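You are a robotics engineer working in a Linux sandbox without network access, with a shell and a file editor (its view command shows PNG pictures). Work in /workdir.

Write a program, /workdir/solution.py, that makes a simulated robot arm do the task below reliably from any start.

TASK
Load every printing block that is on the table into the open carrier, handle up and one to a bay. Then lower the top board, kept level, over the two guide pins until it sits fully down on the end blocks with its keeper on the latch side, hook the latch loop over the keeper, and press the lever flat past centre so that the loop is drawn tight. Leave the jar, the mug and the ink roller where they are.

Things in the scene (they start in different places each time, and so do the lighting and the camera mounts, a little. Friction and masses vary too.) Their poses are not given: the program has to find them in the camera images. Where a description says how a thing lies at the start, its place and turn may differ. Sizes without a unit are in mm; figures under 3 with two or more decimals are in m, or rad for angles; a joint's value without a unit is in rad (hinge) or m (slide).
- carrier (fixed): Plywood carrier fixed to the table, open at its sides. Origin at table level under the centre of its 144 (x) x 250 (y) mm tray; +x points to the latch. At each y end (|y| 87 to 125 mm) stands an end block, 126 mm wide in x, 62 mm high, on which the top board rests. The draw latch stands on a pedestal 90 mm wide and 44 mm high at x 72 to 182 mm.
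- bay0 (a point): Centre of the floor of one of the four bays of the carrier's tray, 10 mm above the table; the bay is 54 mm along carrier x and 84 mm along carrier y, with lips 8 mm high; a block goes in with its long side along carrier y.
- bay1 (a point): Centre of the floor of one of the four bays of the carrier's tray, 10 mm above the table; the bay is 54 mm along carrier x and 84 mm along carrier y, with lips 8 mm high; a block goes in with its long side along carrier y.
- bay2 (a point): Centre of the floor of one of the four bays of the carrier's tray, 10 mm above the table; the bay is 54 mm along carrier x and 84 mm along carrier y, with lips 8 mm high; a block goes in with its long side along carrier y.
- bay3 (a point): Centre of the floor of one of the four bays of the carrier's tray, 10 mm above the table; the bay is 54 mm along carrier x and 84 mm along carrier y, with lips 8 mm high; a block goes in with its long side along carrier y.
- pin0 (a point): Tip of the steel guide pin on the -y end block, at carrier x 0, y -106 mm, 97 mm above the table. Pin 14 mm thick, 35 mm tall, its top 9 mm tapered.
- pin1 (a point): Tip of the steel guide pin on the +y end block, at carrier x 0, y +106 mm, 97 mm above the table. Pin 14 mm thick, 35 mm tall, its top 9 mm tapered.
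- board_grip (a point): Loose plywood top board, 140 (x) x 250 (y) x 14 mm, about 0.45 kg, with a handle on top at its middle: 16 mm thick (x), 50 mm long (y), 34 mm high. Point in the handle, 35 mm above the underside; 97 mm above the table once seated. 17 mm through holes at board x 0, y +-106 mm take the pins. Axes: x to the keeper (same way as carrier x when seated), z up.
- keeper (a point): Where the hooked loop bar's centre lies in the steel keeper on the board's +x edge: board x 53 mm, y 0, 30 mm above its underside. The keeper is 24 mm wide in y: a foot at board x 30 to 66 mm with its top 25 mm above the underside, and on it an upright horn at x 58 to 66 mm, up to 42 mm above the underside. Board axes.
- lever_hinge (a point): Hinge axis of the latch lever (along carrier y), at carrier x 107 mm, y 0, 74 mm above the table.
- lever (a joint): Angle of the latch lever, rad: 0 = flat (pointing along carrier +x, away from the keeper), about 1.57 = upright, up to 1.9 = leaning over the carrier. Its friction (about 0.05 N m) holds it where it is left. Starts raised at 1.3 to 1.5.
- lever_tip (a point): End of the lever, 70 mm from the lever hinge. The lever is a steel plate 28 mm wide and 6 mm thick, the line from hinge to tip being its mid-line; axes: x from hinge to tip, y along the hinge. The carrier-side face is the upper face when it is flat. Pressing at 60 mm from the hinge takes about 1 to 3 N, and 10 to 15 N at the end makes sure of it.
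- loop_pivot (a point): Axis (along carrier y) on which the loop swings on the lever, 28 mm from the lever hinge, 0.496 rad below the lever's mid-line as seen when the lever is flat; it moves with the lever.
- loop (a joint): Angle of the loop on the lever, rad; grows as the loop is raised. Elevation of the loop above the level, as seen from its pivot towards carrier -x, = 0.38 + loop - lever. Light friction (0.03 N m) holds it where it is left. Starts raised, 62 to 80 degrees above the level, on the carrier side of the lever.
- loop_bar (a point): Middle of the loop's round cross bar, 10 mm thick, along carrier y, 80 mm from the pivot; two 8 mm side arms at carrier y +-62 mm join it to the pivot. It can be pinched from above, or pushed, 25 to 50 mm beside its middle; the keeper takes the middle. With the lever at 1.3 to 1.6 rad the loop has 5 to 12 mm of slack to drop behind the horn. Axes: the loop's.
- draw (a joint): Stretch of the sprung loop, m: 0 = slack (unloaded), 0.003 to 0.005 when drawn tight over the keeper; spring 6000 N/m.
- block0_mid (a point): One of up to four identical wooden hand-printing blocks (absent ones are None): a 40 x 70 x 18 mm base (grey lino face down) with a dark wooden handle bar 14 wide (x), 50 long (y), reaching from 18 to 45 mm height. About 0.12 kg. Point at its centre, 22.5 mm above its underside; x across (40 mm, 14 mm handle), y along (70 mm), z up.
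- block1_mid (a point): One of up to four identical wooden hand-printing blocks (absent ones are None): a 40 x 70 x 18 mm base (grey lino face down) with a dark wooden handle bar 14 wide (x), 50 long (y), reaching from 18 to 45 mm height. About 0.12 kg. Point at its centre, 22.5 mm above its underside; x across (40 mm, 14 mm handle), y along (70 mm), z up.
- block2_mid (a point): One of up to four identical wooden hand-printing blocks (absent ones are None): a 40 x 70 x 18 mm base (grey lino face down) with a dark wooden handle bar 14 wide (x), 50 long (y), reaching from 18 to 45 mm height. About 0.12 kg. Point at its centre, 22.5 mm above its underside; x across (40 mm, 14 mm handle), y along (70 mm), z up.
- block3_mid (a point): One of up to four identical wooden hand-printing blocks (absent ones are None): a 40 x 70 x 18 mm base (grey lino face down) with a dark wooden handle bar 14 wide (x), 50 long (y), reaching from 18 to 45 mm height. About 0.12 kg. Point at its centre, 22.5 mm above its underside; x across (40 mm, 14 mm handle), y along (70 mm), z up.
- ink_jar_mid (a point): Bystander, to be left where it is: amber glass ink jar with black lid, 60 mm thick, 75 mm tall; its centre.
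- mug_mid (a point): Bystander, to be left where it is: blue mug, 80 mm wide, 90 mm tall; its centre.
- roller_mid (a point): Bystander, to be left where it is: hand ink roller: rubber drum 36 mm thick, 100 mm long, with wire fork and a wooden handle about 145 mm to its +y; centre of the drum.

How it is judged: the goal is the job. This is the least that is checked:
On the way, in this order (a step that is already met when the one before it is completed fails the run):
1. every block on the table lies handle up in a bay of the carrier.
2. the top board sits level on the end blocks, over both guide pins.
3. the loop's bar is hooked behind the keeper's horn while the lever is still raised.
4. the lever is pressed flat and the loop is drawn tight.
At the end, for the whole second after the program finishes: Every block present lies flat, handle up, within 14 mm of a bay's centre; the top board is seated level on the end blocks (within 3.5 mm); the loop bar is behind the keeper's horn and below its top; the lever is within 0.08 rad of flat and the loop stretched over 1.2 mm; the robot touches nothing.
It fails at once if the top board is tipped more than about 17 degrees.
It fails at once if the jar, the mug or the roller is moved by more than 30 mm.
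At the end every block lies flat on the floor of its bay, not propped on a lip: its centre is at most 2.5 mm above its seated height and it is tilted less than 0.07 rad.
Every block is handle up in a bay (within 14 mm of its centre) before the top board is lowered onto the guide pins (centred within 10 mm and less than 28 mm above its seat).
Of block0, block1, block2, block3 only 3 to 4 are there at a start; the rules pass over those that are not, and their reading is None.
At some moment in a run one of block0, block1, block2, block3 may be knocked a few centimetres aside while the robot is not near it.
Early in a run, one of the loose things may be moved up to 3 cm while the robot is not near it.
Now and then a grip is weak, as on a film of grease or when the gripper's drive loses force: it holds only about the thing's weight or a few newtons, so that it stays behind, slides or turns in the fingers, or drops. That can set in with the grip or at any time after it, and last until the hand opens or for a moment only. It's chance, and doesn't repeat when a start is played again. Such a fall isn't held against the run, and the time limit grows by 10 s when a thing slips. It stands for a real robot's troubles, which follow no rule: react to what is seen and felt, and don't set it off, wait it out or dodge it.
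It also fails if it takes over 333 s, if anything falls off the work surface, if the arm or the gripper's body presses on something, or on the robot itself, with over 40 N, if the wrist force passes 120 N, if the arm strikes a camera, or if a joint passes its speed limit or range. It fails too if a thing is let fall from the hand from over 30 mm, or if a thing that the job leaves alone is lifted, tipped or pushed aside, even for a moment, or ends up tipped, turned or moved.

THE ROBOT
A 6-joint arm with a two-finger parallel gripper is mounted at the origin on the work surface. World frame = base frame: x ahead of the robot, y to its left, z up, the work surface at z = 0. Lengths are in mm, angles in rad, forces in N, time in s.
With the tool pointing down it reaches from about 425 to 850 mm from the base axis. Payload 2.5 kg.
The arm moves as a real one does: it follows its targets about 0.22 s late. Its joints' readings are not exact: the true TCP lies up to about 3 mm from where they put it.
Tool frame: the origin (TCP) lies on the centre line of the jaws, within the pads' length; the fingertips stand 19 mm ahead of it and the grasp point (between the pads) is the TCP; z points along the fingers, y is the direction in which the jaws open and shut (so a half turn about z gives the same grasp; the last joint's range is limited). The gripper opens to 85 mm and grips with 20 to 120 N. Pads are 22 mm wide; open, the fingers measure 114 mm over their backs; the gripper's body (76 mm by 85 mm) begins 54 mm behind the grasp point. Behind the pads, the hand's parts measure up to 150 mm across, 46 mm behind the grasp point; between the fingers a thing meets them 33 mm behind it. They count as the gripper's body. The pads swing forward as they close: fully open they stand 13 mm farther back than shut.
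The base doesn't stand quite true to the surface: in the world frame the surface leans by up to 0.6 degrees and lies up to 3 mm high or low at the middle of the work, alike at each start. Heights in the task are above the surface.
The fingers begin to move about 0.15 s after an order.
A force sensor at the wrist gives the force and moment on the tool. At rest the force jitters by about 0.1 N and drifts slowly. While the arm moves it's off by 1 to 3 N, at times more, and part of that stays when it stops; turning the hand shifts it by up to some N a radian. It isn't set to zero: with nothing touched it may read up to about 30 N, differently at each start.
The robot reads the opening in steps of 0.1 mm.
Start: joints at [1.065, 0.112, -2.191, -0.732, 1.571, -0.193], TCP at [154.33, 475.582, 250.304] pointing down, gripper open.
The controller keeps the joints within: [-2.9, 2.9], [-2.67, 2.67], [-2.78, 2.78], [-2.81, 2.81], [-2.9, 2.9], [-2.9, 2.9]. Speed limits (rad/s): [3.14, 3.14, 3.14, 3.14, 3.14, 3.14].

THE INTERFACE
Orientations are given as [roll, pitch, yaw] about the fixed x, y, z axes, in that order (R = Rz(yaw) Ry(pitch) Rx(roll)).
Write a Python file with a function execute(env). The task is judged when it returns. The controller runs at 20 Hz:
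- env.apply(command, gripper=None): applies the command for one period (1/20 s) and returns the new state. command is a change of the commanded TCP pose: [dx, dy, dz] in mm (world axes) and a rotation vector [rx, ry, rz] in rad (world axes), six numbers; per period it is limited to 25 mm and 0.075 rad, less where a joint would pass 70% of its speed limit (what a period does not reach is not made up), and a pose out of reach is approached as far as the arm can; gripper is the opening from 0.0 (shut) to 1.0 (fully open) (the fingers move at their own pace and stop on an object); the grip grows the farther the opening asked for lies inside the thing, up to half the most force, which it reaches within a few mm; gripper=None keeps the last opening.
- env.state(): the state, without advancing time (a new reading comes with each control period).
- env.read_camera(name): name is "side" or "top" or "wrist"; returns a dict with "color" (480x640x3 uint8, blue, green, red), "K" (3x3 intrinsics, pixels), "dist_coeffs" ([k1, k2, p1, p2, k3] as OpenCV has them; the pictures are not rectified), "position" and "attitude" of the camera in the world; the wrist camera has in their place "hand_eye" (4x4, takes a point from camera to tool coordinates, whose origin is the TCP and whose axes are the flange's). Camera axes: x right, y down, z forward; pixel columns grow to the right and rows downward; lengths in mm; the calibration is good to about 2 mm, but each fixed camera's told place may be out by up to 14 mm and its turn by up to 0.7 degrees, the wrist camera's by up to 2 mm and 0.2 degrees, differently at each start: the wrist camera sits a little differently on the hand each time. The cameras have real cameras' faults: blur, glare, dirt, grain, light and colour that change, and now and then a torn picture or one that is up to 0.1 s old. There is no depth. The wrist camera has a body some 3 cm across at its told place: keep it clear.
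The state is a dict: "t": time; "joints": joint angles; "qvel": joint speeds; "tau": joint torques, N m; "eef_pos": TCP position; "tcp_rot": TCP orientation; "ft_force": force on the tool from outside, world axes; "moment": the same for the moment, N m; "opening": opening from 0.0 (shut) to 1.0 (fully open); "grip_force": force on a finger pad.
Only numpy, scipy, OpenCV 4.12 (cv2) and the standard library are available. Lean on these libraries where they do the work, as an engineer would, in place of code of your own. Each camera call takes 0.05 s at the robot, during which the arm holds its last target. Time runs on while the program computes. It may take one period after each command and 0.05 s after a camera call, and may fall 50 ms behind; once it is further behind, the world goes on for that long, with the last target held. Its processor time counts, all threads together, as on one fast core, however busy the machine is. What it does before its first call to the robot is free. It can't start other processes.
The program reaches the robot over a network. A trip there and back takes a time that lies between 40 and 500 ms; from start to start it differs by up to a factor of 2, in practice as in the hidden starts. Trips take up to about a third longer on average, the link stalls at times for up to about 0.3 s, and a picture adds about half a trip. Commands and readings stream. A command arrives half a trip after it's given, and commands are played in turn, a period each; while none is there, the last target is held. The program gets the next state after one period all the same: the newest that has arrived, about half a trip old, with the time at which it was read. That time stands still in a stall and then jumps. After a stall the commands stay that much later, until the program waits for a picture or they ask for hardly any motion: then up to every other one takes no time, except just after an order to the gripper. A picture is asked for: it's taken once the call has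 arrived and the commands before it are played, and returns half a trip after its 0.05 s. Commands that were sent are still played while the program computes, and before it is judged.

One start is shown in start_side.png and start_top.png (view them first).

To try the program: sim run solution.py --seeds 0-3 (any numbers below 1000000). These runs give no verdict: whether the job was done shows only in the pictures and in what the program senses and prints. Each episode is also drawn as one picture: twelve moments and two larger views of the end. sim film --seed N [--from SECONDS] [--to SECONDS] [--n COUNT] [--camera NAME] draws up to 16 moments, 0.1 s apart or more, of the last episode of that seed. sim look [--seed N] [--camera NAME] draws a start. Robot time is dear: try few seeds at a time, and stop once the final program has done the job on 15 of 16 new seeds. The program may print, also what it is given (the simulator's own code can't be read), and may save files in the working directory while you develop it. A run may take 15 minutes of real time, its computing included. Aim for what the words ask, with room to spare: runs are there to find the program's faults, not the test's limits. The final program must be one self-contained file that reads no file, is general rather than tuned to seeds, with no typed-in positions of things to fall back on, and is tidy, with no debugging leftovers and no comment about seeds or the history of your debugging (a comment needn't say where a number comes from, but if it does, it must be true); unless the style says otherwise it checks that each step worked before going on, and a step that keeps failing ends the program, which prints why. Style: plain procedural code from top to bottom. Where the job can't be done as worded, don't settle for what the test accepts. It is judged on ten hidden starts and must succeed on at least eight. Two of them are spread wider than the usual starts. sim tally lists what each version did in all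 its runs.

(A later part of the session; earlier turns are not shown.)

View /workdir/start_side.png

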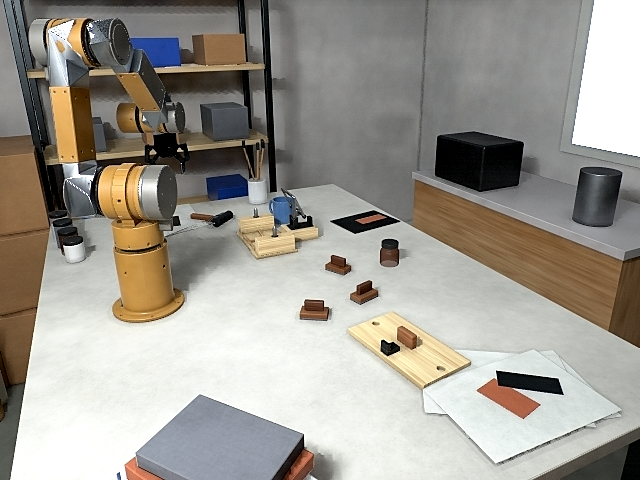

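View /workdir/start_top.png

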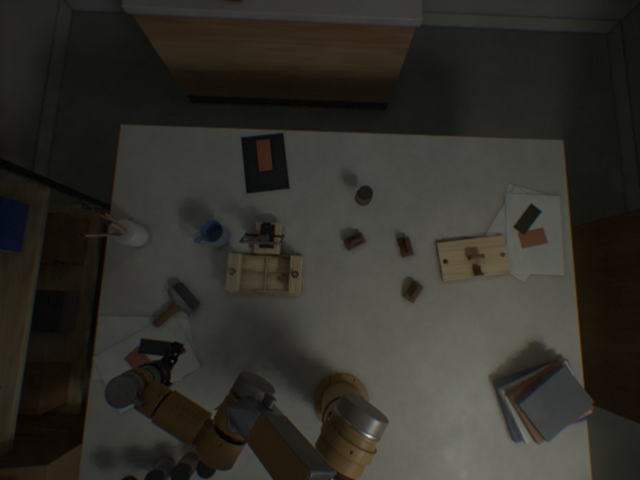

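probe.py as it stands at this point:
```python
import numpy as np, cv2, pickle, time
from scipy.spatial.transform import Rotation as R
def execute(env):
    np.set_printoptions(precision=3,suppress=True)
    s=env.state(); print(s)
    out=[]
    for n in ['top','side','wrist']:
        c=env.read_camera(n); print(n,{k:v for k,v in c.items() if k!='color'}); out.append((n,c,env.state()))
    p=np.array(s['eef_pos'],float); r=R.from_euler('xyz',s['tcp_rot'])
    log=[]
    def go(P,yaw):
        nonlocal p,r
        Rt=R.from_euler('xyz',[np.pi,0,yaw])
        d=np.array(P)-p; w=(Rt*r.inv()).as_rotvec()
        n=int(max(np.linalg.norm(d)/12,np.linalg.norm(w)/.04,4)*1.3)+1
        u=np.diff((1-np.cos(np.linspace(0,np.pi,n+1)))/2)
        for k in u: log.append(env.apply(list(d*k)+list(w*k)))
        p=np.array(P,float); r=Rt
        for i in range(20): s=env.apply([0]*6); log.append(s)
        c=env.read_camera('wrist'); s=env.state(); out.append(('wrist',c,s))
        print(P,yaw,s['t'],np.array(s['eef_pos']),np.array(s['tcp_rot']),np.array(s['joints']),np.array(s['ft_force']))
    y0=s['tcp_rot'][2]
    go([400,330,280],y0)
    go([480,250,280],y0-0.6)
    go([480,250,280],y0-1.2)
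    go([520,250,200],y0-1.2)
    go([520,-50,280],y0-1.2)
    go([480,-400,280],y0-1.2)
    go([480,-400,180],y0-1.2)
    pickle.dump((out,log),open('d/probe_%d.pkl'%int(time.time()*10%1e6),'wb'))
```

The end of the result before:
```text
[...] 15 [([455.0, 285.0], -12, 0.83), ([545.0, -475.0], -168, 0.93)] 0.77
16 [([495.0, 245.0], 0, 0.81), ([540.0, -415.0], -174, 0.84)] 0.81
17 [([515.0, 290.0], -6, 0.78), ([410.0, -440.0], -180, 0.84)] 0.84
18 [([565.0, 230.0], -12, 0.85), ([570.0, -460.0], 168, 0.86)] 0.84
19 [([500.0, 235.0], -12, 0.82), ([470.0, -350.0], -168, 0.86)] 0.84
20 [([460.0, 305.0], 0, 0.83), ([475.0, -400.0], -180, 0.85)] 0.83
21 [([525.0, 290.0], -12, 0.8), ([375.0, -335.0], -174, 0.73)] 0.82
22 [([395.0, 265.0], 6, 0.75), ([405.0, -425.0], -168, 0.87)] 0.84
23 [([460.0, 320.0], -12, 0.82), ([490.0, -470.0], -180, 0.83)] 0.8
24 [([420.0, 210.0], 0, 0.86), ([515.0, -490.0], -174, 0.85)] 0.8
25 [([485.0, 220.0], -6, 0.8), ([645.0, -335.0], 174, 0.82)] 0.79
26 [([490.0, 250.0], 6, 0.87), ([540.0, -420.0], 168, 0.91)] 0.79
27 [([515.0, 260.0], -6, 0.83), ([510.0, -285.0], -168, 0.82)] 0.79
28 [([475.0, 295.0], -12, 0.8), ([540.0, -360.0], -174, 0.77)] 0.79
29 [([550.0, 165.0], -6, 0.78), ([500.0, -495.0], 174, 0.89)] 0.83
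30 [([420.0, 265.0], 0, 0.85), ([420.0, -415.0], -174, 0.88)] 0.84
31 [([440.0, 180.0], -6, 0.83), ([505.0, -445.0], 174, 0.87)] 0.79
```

```bash
cd /workdir; cat > mot.py <<'E'

PERIOD = 0.05

def tool(x, y, z, yaw, pitch=0.0):
    return pose(x, y, z, yaw, pitch, np.pi)

def measured(arm):
    s = arm["state"]
    return pose(*s["eef_pos"], *s["tcp_rot"][::-1])

def difference(A, B):
    return np.r_[A[:3, 3] - B[:3, 3], Rotation.from_matrix(A[:3, :3] @ B[:3, :3].T).as_rotvec()]

def step(arm, target=None, gripper=None):
    target = arm["target"] if target is None else target
    arm["state"] = arm["env"].apply(difference(target, arm["target"]), gripper)
    arm["target"] = target

def move(arm, goal, speed=260.0):
    start = arm["target"]
    d = difference(goal, start)
    T=max(1.5*np.linalg.norm(d[:3])/speed,1.5*np.linalg.norm(d[3:])/1.1,.3)
    for u in np.linspace(0,1,int(T/PERIOD)+2)[1:]:
        u=u*u*(3-2*u)
        P=np.eye(4);P[:3,3]=start[:3,3]+u*d[:3];P[:3,:3]=Rotation.from_rotvec(u*d[3:]).as_matrix()@start[:3,:3]
        step(arm,P)

def settle(arm):
    for i in range(30):
        step(arm)
        if i>4 and np.linalg.norm(difference(measured(arm),arm['target'])[:3])<.3: break

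def picture(arm,name):
    c=arm['env'].read_camera(name); arm['state']=arm['env'].state()
    T=measured(arm)@c['hand_eye'] if name=='wrist' else pose(*c['position'],*c['attitude'][::-1])
    return dict(image=c['color'].astype(np.float32),K=c['K'],dist=c['dist_coeffs'],T=T,tool=measured(arm),opening=arm['state']['opening'],name=name)
E
cat base.py mot.py > probe.py; cat >> probe.py <<'E'
import pickle,time
def execute(env):
    np.set_printoptions(precision=2,suppress=True)
    arm=dict(env=env,state=env.state(),target=tool(154.33,475.582,250.304,1.258))
    V=[picture(arm,'top')]
    (C,_),(B,_)=survey(V[0])
    def look(T):
        move(arm,T);settle(arm);V.append(picture(arm,'wrist'));print(round(arm['state']['t'],2),difference(measured(arm),T),arm['state']['joints'])
    move(arm,tool(350,400,290,1.3))
    look(C@tool(20,10,300,np.pi/2))
    look(C@tool(10,60,215,np.pi/2))
    look(C@tool(10,-90,215,np.pi/2))
    move(arm,C@tool(10,-90,240,np.pi/2))
    look(C@tool(60,-20,240,0))
    look(tool(560,-20,330,0))
    look(tool(560,-110,160,.5))
    look(B@tool(0,0,260,np.pi/2))
    look(B@tool(0,-20,200,np.pi))
    b=place(C,[-20,-220,0])
    if not __import__('os').path.exists('d/stiff'):
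        open('d/stiff','w')
        step(arm,gripper=0)
        move(arm,tool(420,100,160,0));look(tool(420,100,30,0));f0=arm['state']['ft_force']
        z=30
        for i in range(200):
            z-=.15;step(arm,tool(420,100,z,0));s=arm['state'];f=s['ft_force']-f0
            if f[2]>.8:print(round(s['t'],2),round(z,2),s['eef_pos'],f)
            if f[2]>15:break
        for i in range(25):
            step(arm);s=arm['state'];print(round(s['t'],2),round(z,2),s['eef_pos'],s['ft_force']-f0,s['grip_force'],s['opening'])
        move(arm,tool(420,100,100,0))
    for v in V:v['image']=v['image'].astype(np.uint8)
    pickle.dump((V,C,B),open('d/p2_%d.pkl'%int(time.time()*10%1e7),'wb'))
E
sim run probe.py --seeds 0; sim run probe.py --seeds 11,6,22 | grep -v '^    '; ls d
```

```text
seed 0: ran (36.73 s, 0.78 s of it while the program computed)
  peaks (forces smoothed over 0.04 s; joint_speed as a share of its limit): {'wrist_N': 44.57, 'joint_speed': 0.36}
  printed:
    5.04 [-0.02  0.01  0.   -0.    0.   -0.  ] [ 0.3   0.34 -1.69 -0.46  1.57 -1.17]
    7.0 [ 0.02 -0.    0.03  0.   -0.   -0.  ] [ 0.38  0.52 -1.74 -0.69  1.57 -1.09]
    9.27 [ 0.    0.02  0.   -0.   -0.   -0.  ] [ 0.14  0.36 -2.02 -0.8   1.57 -1.32]
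    12.83 [-0.01 -0.01 -0.   -0.    0.   -0.  ] [ 0.23  0.48 -1.71 -0.62  1.57  0.34]
    15.71 [-0.01  0.02 -0.02  0.    0.   -0.  ] [-0.21  0.14 -1.84 -0.41  1.57 -0.21]
    18.28 [ 0.01 -0.    0.03 -0.   -0.   -0.  ] [-0.36  0.5  -2.06 -0.98  1.57 -0.86]
    22.12 [-0.01  0.03 -0.04  0.    0.   -0.  ] [-0.7   0.22 -2.02 -0.66  1.57  0.77]
    25.56 [ 0.01 -0.02  0.03 -0.   -0.   -0.  ] [-0.67  0.33 -2.14 -0.9   1.57 -0.78]
    30.14 [ 0.15  0.01  0.05  0.   -0.   -0.  ] [ 0.01  0.9  -2.52 -1.85  1.57  0.01]
    33.15 21.0 [420.01 100.    22.74] [-1.1  -0.04  2.66]
    33.19 20.85 [420.   100.01  22.73] [-1.88 -0.24  4.29]
    33.24 20.7 [420.01 100.01  22.72] [-3.63 -0.3   6.93]
    33.27 20.55 [420.01 100.01  22.71] [-4.44 -0.38  8.71]
    33.34 20.4 [420.01 100.01  22.7 ] [-6.19 -0.55 11.76]
    33.39 20.25 [420.02 100.01  22.69] [-7.58 -0.36 14.02]
    33.43 20.1 [420.02 100.01  22.69] [-8.34 -0.76 15.91]
    33.49 20.1 [420.01 100.02  22.68] [-9.93 -0.62 18.25] 8.895764102926478 0.0
    33.54 20.1 [420.01 100.02  22.67] [-11.25  -0.77  20.24] 9.963000174611807 0.0
    33.59 20.1 [420.02 100.02  22.66] [-12.22  -0.77  22.5 ] 11.039719063555822 0.0
    33.63 20.1 [420.02 100.02  22.65] [-13.28  -0.88  24.09] 11.9353122333996 0.0
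    33.67 20.1 [420.02 100.02  22.65] [-14.14  -1.05  26.03] 12.827732000732794 0.0
    33.74 20.1 [420.02 100.02  22.63] [-15.97  -1.23  28.54] 14.258229746483266 0.0
    33.79 20.1 [420.02 100.02  22.63] [-17.08  -1.3   31.1 ] 15.328949159011245 0.0
    33.85 20.1 [420.02 100.03  22.62] [-18.33  -1.75  33.39] 16.50263745104894 0.0
    33.9 20.1 [420.02 100.04  22.61] [-19.33  -1.93  35.49] 17.521692796144634 0.0
    33.93 20.1 [420.02 100.04  22.61] [-20.18  -1.97  36.4 ] 18.00807633670047 0.0
    33.99 20.1 [420.02 100.04  22.6 ] [-20.59  -2.19  37.54] 18.6209072987549 0.0
    34.04 20.1 [420.02 100.04  22.6 ] [-20.9   -2.19  38.28] 18.925918880850077 0.0
    34.08 20.1 [420.02 100.05  22.6 ] [-21.22  -2.07  38.5 ] 19.068136615678668 0.0
    34.11 20.1 [420.02 100.04  22.6 ] [-21.47  -2.    38.78] 19.16760654654354 0.0
    34.2 20.1 [420.02 100.05  22.6 ] [-21.45  -2.14  39.02] 19.33027131250128 0.0
    34.24 20.1 [420.02 100.05  22.59] [-21.48  -2.18  39.21] 19.36549723846838 0.0
    34.29 20.1 [420.02 100.05  22.59] [-21.59  -2.2   39.16] 19.398301185574383 0.0
    34.34 20.1 [420.02 100.04  22.59] [-21.44  -2.13  39.3 ] 19.416642780415714 0.0
    34.38 20.1 [420.02 100.04  22.6 ] [-21.6   -2.27  39.37] 19.426846399437636 0.0
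    34.42 20.1 [420.02 100.05  22.6 ] [-21.77  -2.26  39.29] 19.43233569385484 0.0
    34.5 20.1 [420.02 100.04  22.6 ] [-21.66  -2.22  39.4 ] 19.438338791951537 0.0
    34.55 20.1 [420.02 100.04  22.6 ] [-21.61  -2.25  39.29] 19.44436136400327 0.0
    34.58 20.1 [420.02 100.05  22.6 ] [-21.54  -2.39  39.27] 19.44460610160604 0.0
    34.6 20.1 [420.02 100.05  22.6 ] [-21.67  -2.2   39.31] 19.442935092374682 0.0
    34.67 20.1 [420.02 100.05  22.6 ] [-21.64  -2.19  39.34] 19.448325969278812 0.0
seed 0 drawn, picture: /workdir/pics/film_2_0.png
1 run
seed 11: ran (28.52 s, 0.75 s of it while the program computed)
  peaks (forces smoothed over 0.04 s; joint_speed as a share of its limit): {'wrist_N': 1.19, 'joint_speed': 0.36}
  printed:
seed 6: ran (29.28 s, 0.78 s of it while the program computed)
  peaks (forces smoothed over 0.04 s; joint_speed as a share of its limit): {'wrist_N': 1.33, 'joint_speed': 0.37}
  printed:
seed 22: ran (28.01 s, 0.77 s of it while the program computed)
  peaks (forces smoothed over 0.04 s; joint_speed as a share of its limit): {'wrist_N': 1.04, 'joint_speed': 0.36}
  printed:
seed 6 drawn, picture: /workdir/pics/film_5_6.png
seed 11 drawn, picture: /workdir/pics/film_5_11.png
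seed 22 drawn, picture: /workdir/pics/film_5_22.png
3 run
p2_2220534.pkl
p2_2220775.pkl
p2_2220781.pkl
p2_2220792.pkl
probe_216622.pkl
stiff
```

```bash
cd /workdir; python3 -c "
import cv2,numpy as np,pickle,glob
for k,f in enumerate(sorted(glob.glob('d/p2*'))):
  V,C,B=pickle.load(open(f,'rb'))
  ims=[v['image'] for v in V[:9]]
  cv2.imwrite(f'm{k}.png',np.vstack([np.hstack(ims[i*3:i*3+3]) for i in range(3)]))
"
```

View /workdir/m0.png

View /workdir/m1.png

View /workdir/m2.png

View /workdir/m3.png

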